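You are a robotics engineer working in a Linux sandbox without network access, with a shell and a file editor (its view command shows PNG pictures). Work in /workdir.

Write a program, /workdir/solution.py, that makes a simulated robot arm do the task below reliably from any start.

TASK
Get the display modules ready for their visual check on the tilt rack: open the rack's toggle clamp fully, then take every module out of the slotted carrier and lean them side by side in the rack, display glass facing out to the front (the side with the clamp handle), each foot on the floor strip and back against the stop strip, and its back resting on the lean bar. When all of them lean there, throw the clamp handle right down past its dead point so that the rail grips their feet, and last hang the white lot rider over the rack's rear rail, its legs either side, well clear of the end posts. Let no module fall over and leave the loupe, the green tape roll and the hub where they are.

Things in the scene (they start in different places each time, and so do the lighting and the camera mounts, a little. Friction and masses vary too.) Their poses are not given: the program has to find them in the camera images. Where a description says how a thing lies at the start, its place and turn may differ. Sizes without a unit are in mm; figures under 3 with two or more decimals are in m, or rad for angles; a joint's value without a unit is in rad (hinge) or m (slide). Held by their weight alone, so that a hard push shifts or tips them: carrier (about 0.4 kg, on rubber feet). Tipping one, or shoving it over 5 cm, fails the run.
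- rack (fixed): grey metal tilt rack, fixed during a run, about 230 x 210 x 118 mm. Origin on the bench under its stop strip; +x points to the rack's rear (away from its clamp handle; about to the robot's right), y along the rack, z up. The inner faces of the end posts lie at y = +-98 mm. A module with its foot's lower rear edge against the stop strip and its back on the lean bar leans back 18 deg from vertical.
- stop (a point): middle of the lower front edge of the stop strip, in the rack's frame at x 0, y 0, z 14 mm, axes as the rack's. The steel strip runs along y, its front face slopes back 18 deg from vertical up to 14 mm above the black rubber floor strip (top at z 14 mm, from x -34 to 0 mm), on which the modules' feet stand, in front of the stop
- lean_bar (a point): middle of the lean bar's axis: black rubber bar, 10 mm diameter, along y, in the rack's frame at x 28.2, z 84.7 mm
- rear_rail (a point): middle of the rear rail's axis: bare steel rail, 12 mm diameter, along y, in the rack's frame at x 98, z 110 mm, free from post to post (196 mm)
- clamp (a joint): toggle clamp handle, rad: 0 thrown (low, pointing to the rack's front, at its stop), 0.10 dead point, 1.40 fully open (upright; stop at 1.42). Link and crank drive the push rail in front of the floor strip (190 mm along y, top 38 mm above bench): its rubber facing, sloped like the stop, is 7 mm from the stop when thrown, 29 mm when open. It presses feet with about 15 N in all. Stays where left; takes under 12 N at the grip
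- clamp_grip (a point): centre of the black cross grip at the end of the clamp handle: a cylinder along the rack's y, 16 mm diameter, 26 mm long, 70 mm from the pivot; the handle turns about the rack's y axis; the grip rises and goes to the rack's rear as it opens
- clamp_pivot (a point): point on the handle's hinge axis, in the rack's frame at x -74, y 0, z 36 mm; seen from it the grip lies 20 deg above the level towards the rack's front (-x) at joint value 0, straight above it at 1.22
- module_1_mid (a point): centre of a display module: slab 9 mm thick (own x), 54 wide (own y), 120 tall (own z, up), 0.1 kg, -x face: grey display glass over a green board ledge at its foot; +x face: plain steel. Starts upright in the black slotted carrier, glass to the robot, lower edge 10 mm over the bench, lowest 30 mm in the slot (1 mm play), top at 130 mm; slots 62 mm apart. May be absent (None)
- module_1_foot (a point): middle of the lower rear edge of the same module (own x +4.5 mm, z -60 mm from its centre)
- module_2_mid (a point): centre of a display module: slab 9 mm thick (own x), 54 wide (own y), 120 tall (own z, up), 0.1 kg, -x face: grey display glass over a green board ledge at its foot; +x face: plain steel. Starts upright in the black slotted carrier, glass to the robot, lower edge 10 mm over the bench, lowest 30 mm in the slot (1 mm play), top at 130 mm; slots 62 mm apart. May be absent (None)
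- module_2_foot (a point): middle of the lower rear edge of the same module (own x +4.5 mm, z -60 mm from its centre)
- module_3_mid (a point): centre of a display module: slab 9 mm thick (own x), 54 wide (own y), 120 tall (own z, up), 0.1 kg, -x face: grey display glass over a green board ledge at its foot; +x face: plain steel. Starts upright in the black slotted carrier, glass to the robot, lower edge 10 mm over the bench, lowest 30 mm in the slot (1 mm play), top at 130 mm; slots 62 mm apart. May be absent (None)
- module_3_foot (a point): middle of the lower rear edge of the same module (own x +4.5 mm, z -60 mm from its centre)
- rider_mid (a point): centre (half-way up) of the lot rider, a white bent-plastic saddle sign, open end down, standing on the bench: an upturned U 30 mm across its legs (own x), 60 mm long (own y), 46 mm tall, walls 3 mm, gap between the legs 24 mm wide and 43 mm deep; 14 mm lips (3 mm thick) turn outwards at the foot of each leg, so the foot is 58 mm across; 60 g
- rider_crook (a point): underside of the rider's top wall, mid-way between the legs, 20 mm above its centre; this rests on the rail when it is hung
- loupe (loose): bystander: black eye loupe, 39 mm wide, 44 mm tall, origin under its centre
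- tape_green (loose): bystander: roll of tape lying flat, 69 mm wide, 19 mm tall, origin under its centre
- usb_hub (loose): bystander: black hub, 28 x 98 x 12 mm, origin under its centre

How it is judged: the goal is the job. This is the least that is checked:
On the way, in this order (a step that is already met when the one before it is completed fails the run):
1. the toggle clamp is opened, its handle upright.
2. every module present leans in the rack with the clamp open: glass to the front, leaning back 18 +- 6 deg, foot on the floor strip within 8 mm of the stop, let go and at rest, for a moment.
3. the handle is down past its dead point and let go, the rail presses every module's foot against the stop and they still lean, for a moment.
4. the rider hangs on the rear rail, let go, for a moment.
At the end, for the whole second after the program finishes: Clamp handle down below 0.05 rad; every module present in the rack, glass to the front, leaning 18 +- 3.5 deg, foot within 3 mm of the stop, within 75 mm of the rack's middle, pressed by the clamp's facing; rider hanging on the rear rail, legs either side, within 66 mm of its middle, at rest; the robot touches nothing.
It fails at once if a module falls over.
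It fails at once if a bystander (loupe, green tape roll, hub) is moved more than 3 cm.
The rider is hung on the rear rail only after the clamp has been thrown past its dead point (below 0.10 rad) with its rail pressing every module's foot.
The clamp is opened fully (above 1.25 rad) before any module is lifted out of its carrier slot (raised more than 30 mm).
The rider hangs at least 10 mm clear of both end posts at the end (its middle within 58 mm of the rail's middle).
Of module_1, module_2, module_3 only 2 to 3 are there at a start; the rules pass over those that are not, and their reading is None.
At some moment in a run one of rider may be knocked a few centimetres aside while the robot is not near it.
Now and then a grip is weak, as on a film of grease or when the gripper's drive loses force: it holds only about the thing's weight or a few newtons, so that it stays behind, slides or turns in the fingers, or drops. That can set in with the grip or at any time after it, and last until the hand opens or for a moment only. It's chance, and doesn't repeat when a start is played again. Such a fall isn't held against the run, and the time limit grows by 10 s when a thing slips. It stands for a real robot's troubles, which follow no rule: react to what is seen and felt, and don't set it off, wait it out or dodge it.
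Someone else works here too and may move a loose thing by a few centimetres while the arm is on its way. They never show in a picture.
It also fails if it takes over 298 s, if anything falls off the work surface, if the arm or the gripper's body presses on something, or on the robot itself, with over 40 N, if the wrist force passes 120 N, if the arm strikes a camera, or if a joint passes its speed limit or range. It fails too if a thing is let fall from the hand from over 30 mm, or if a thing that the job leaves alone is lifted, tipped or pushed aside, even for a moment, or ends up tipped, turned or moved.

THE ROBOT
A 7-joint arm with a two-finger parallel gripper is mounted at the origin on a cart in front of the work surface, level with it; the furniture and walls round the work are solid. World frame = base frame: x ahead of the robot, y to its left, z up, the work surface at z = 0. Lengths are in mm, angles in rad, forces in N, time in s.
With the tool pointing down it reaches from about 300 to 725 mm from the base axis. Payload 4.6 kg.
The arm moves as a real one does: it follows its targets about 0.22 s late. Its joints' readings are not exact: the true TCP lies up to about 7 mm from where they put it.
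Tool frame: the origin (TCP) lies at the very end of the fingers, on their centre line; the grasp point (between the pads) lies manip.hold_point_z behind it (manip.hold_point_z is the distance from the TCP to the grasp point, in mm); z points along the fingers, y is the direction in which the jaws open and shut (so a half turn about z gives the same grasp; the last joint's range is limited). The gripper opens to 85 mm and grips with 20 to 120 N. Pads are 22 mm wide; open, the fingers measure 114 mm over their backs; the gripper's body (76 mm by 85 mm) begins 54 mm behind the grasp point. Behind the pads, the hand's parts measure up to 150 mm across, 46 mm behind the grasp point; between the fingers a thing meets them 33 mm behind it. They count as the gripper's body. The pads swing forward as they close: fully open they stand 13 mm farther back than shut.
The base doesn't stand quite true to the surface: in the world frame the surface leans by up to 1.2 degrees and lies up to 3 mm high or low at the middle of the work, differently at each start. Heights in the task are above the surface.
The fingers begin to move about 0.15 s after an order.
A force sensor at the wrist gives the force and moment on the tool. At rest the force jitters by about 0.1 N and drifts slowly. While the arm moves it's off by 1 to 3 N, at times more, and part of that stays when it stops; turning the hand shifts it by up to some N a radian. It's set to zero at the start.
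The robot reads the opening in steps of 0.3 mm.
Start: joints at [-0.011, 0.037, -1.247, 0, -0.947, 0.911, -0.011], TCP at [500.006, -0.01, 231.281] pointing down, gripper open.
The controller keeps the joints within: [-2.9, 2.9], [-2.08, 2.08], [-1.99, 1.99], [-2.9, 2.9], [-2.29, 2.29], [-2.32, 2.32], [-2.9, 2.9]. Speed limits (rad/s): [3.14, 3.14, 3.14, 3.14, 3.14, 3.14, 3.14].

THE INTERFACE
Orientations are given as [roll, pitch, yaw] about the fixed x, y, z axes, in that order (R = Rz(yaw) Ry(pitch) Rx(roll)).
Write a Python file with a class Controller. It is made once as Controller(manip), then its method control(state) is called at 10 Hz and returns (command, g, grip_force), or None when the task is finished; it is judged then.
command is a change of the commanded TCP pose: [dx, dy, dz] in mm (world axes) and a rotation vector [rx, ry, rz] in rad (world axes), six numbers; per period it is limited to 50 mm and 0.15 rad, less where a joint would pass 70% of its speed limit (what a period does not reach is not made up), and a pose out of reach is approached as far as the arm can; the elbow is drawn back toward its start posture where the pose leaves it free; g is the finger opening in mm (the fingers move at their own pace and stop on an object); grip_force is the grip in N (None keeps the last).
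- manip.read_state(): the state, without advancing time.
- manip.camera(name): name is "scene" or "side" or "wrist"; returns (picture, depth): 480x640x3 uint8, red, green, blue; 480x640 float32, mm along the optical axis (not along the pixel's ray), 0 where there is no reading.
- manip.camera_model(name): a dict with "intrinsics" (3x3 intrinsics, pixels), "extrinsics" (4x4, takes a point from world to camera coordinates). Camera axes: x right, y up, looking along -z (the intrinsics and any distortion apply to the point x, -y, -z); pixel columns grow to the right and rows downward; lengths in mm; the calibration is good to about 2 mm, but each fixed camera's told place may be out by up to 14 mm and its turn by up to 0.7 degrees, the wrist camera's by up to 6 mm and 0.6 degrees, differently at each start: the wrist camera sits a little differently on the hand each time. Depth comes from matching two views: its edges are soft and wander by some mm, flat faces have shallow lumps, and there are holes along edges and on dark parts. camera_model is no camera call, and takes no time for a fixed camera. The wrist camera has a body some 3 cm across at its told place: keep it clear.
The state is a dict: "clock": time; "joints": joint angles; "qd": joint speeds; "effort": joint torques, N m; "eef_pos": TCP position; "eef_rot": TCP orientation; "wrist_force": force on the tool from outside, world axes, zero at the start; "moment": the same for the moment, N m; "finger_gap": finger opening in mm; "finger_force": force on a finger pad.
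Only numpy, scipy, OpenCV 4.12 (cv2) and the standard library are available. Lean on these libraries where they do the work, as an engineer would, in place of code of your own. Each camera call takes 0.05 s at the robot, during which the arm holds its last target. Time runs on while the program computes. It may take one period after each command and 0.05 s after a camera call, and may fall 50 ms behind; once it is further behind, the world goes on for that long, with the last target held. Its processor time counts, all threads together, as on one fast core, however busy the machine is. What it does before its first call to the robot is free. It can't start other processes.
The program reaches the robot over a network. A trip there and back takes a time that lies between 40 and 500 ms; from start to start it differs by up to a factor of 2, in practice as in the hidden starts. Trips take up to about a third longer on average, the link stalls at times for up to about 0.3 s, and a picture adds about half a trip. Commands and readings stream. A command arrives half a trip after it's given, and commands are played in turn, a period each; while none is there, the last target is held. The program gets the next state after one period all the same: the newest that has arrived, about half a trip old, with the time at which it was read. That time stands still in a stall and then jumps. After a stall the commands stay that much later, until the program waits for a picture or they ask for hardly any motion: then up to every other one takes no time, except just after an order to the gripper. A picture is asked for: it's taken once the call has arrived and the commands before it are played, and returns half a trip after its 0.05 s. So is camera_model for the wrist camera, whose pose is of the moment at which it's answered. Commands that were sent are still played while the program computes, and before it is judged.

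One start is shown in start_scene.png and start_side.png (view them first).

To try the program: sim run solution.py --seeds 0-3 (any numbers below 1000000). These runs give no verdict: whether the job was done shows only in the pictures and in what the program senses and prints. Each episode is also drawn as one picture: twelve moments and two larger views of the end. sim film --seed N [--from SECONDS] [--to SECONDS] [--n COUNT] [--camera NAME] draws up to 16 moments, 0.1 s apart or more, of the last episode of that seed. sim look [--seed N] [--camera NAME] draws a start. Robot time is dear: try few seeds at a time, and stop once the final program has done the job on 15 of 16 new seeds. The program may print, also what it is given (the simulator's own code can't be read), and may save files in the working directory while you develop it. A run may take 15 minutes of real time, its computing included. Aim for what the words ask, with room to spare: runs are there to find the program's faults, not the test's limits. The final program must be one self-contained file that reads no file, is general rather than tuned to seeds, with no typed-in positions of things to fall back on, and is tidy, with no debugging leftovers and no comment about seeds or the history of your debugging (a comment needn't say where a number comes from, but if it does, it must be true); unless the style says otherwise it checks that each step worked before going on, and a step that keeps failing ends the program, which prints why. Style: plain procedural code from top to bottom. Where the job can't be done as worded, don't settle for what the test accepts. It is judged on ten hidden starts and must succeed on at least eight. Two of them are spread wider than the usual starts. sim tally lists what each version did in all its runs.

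View /workdir/start_scene.png

View /workdir/start_side.png

```bash
cd /workdir; ls -la; sim --help; sim run --help; sim look --help; sim film --help; nproc; python3 -V
```

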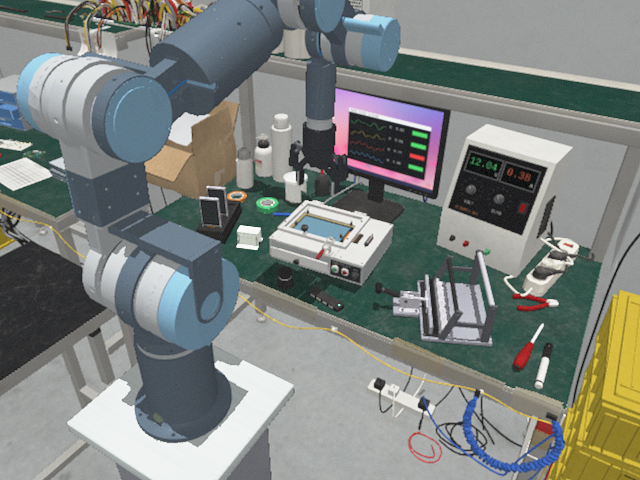

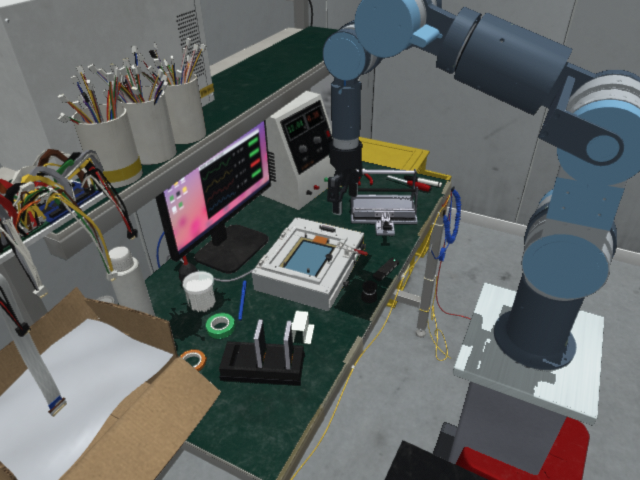

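```text
total 956
drwxr-xr-x  3 agent agent   4096 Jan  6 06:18 .
drwxr-xr-x 23 root  root    4096 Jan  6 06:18 ..
drwxr-xr-x  2 agent agent   4096 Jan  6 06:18 pics
-rw-r--r--  1 agent agent 545628 Jan  1  1970 start_scene.png
-rw-r--r--  1 agent agent 413751 Jan  1  1970 start_side.png
usage: sim [-h] {run,look,film,tally} ...

positional arguments:
  {run,look,film,tally}

options:
  -h, --help            show this help message and exit
usage: sim run [-h] [--seeds SEEDS] [--film] program

positional arguments:
  program

options:
  -h, --help     show this help message and exit
  --seeds SEEDS
  --film
usage: sim look [-h] [--seed SEED] [--camera CAMERA]

options:
  -h, --help       show this help message and exit
  --seed SEED
  --camera CAMERA
usage: sim film [-h] [--seed SEED] [--from START] [--to STOP] [--n N]
                [--camera CAMERA]

options:
  -h, --help       show this help message and exit
  --seed SEED
  --from START
  --to STOP
  --n N
  --camera CAMERA
4
Python 3.13.15
```

```bash
cd /workdir; for s in 1 2 3; do for c in scene side wrist; do sim look --seed $s --camera $c; done; done; ls pics; sim tally; python3 -c "import matplotlib; print(matplotlib.__version__)"; pip list 2>/dev/null
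```

```text
picture: /workdir/pics/look_1.png
picture: /workdir/pics/look_2.png
picture: /workdir/pics/look_3.png
picture: /workdir/pics/look_4.png
picture: /workdir/pics/look_5.png
picture: /workdir/pics/look_6.png
picture: /workdir/pics/look_7.png
picture: /workdir/pics/look_8.png
picture: /workdir/pics/look_9.png
look_1.png
look_2.png
look_3.png
look_4.png
look_5.png
look_6.png
look_7.png
look_8.png
look_9.png
no runs yet
Traceback (most recent call last):
  File "<string>", line 1, in <module>
    import matplotlib; print(matplotlib.__version__)
    ^^^^^^^^^^^^^^^^^
ModuleNotFoundError: No module named 'matplotlib'
```

```bash
cd /workdir; python3 -c "
import cv2,numpy as np
im=[cv2.imread(f'pics/look_{i}.png') for i in range(1,10)]
print([i.shape for i in im])
cv2.imwrite('pics/m.png',np.vstack([np.hstack(im[3*k:3*k+3]) for k in range(3)]))
"
```

View /workdir/pics/m.png

```text
[(480, 640, 3), (480, 640, 3), (480, 640, 3), (480, 640, 3), (480, 640, 3), (480, 640, 3), (480, 640, 3), (480, 640, 3), (480, 640, 3)]
```

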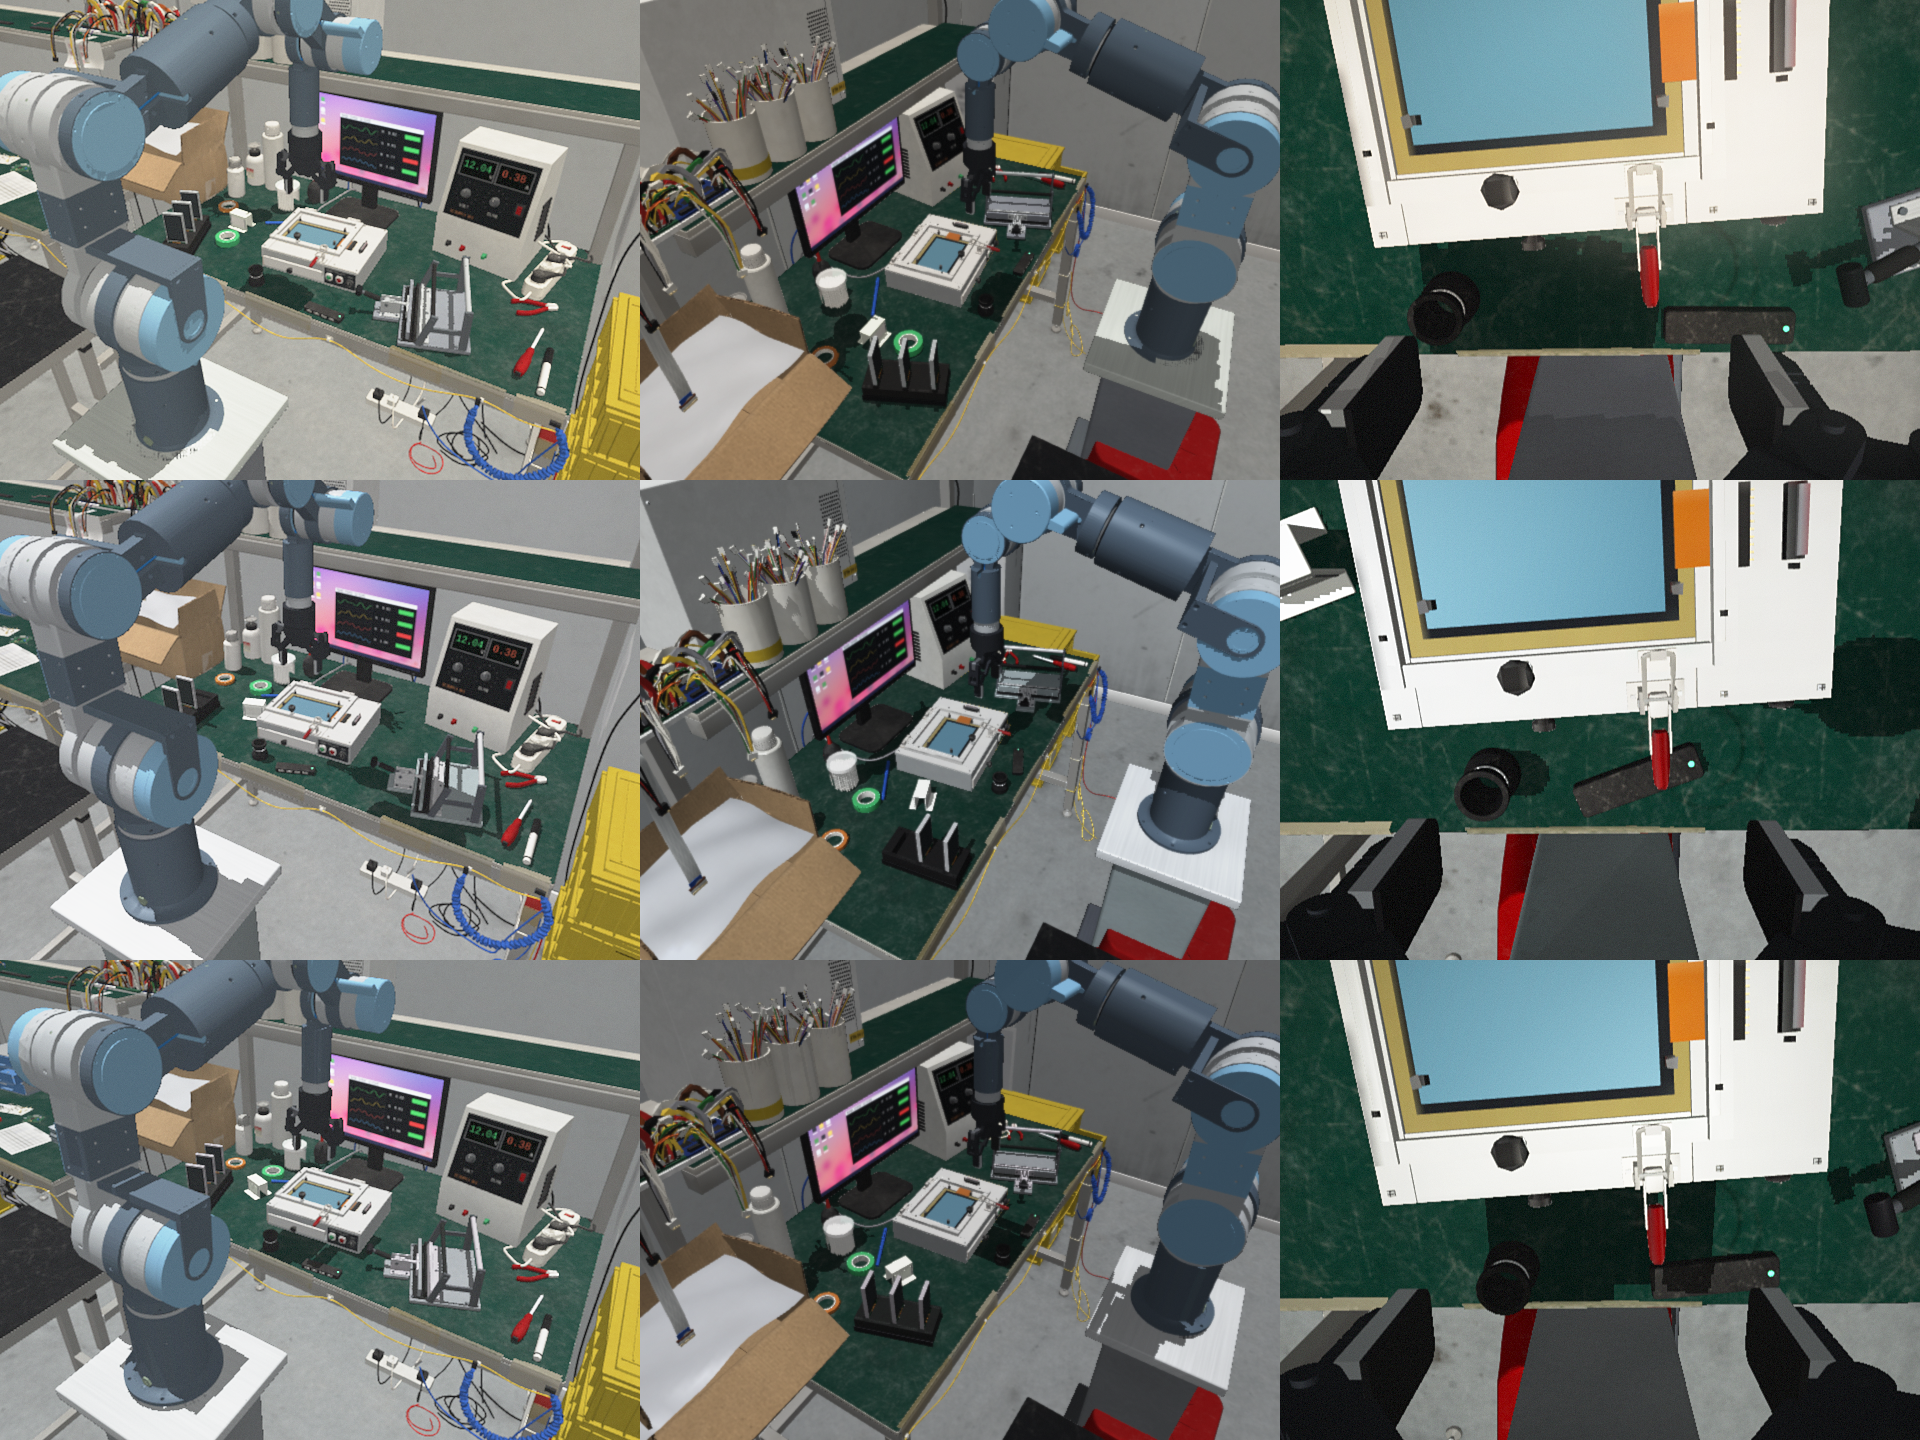

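```bash
cd /workdir; mkdir -p data; cat > p0.py <<'E'
import numpy as np, pickle, time
class Controller:
    def __init__(s,m):
        s.m=m
        print([a for a in dir(m) if not a.startswith('_')], m.hold_point_z)
        s.k=0
    def control(s,st):
        print(st)
        d={'st':st}
        for c in ('scene','side','wrist'):
            d[c]=(*s.m.camera(c),s.m.camera_model(c))
            print(d[c][2], s.m.read_state()['clock'])
        pickle.dump(d,open(f'data/start_{time.time_ns()}.pkl','wb'))
        return None
E
sim run p0.py --seeds 0-1; ls data
```

```text
seed 0: ran (1.97 s)
  peaks (forces smoothed over 0.04 s; joint_speed as a share of its limit): {'wrist_N': 0.04, 'joint_speed': 0.0}
  printed:
    ['Unreachable', 'camera', 'camera_model', 'hold_point_z', 'read_state'] 18.700000000000003
    {'clock': 0.0, 'joints': array([-1.13013875e-02,  3.71168347e-02, -1.24702743e+00,  6.23933726e-05,
           -9.47186594e-01,  9.10681151e-01, -1.12893734e-02]), 'qd': array([-1.31816982e-03, -1.39800107e-03,  8.94220855e-05, -2.74996814e-04,
            4.39455721e-04,  2.35976051e-03,  2.29219791e-04]), 'effort': array([-5.94395586e-01, -5.58769701e+01,  5.26208617e+01, -2.51808300e+00,
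            5.22552969e+00,  5.30982024e-02,  2.39187908e-02]), 'eef_pos': array([4.99877559e+02, 1.98743780e-02, 2.31139032e+02]), 'eef_rot': array([-3.14152809e+00,  4.18651888e-04, -2.82447935e-05]), 'wrist_force': array([0., 0., 0.]), 'moment': array([-0.00301075, -0.00194746, -0.00452864]), 'finger_force': 0.0, 'finger_gap': 85.43999999999998}
    {'intrinsics': array([[531.54684094,   0.        , 322.03767746],
           [  0.        , 531.54684094, 236.96507067],
           [  0.        ,   0.        ,   1.        ]]), 'extrinsics': array([[ 4.76918843e-01, -8.77843687e-01, -4.40327052e-02,
            -2.78415635e+02],
           [ 4.93955455e-01,  2.26247153e-01,  8.39535725e-01,
            -3.36402598e+02],
           [-7.27018862e-01, -4.22140602e-01,  5.41517208e-01,
            -1.02975061e+03],
           [ 0.00000000e+00,  0.00000000e+00,  0.00000000e+00,
             1.00000000e+00]])} 0.1417
    {'intrinsics': array([[496.276356  ,   0.        , 326.33800253],
           [  0.        , 496.276356  , 242.33340273],
           [  0.        ,   0.        ,   1.        ]]), 'extrinsics': array([[-8.89734823e-01, -4.56298579e-01, -1.27887384e-02,
             4.71265762e+02],
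           [ 2.71422134e-01, -5.51355108e-01,  7.88883749e-01,
            -2.24320072e+02],
           [-3.67017670e-01,  6.98426196e-01,  6.14409373e-01,
            -1.16683834e+03],
           [ 0.00000000e+00,  0.00000000e+00,  0.00000000e+00,
             1.00000000e+00]])} 0.3333
    {'intrinsics': array([[516.73627303,   0.        , 324.58129828],
           [  0.        , 516.73627303, 243.05250796],
           [  0.        ,   0.        ,   1.        ]]), 'extrinsics': array([[ 1.18132366e-04, -9.99998704e-01, -1.60575093e-03,
            -5.53831957e+00],
           [ 9.62790624e-01,  5.47688222e-04, -2.70247875e-01,
            -4.46735042e+02],
           [ 2.70248405e-01, -1.51407692e-03,  9.62789441e-01,
            -5.12418283e+02],
           [ 0.00000000e+00,  0.00000000e+00,  0.00000000e+00,
             1.00000000e+00]])} 0.6167
seed 1: ran (1.92 s)
  peaks (forces smoothed over 0.04 s; joint_speed as a share of its limit): {'wrist_N': 0.02, 'joint_speed': 0.0}
  printed:
    ['Unreachable', 'camera', 'camera_model', 'hold_point_z', 'read_state'] 18.700000000000003
    {'clock': 0.0, 'joints': array([-1.12982670e-02,  3.71816768e-02, -1.24720970e+00,  5.30892981e-05,
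           -9.47188833e-01,  9.10701611e-01, -1.13028872e-02]), 'qd': array([-1.14412379e-03, -7.20790792e-07,  1.40535994e-03,  1.11781951e-03,
            8.93043903e-04,  1.18586573e-03,  5.26519247e-04]), 'effort': array([-8.18534841e-02, -4.96521347e+01,  4.81939320e+01, -2.36729049e+00,
            7.18841355e+00,  6.67957208e-03,  2.35254567e-02]), 'eef_pos': array([4.99802570e+02, 1.79472873e-02, 2.31017222e+02]), 'eef_rot': array([-3.14153396e+00,  6.88548230e-04, -1.42420715e-05]), 'wrist_force': array([0., 0., 0.]), 'moment': array([ 0.00446891, -0.01022465,  0.00302507]), 'finger_force': 0.0, 'finger_gap': 85.43999999999998}
    {'intrinsics': array([[531.54684094,   0.        , 322.03767746],
           [  0.        , 531.54684094, 236.96507067],
           [  0.        ,   0.        ,   1.        ]]), 'extrinsics': array([[ 4.93636485e-01, -8.69560397e-01, -1.37016951e-02,
            -2.80320089e+02],
           [ 4.84853255e-01,  2.62096304e-01,  8.34399693e-01,
            -3.51439480e+02],
           [-7.21969765e-01, -4.18533443e-01,  5.50989488e-01,
            -1.00462112e+03],
           [ 0.00000000e+00,  0.00000000e+00,  0.00000000e+00,
             1.00000000e+00]])} 0.1333
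    {'intrinsics': array([[496.276356  ,   0.        , 326.33800253],
           [  0.        , 496.276356  , 242.33340273],
           [  0.        ,   0.        ,   1.        ]]), 'extrinsics': array([[-8.99219476e-01, -4.37306571e-01,  1.29343454e-02,
             4.67136086e+02],
           [ 2.80946207e-01, -5.54532707e-01,  7.83302435e-01,
            -2.31598799e+02],
           [-3.35370785e-01,  7.07994660e-01,  6.21506233e-01,
            -1.19432756e+03],
           [ 0.00000000e+00,  0.00000000e+00,  0.00000000e+00,
             1.00000000e+00]])} 0.325
    {'intrinsics': array([[516.73627303,   0.        , 324.58129828],
           [  0.        , 516.73627303, 243.05250796],
           [  0.        ,   0.        ,   1.        ]]), 'extrinsics': array([[ 1.13288086e-04, -9.99998702e-01, -1.60692467e-03,
            -5.53109724e+00],
           [ 9.62703277e-01,  5.43831251e-04, -2.70558876e-01,
            -4.46639794e+02],
           [ 2.70559399e-01, -1.51634055e-03,  9.62702089e-01,
            -5.12321484e+02],
           [ 0.00000000e+00,  0.00000000e+00,  0.00000000e+00,
             1.00000000e+00]])} 0.5833
2 run
start_1799216408224767095.pkl
start_1799216409956313347.pkl
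```

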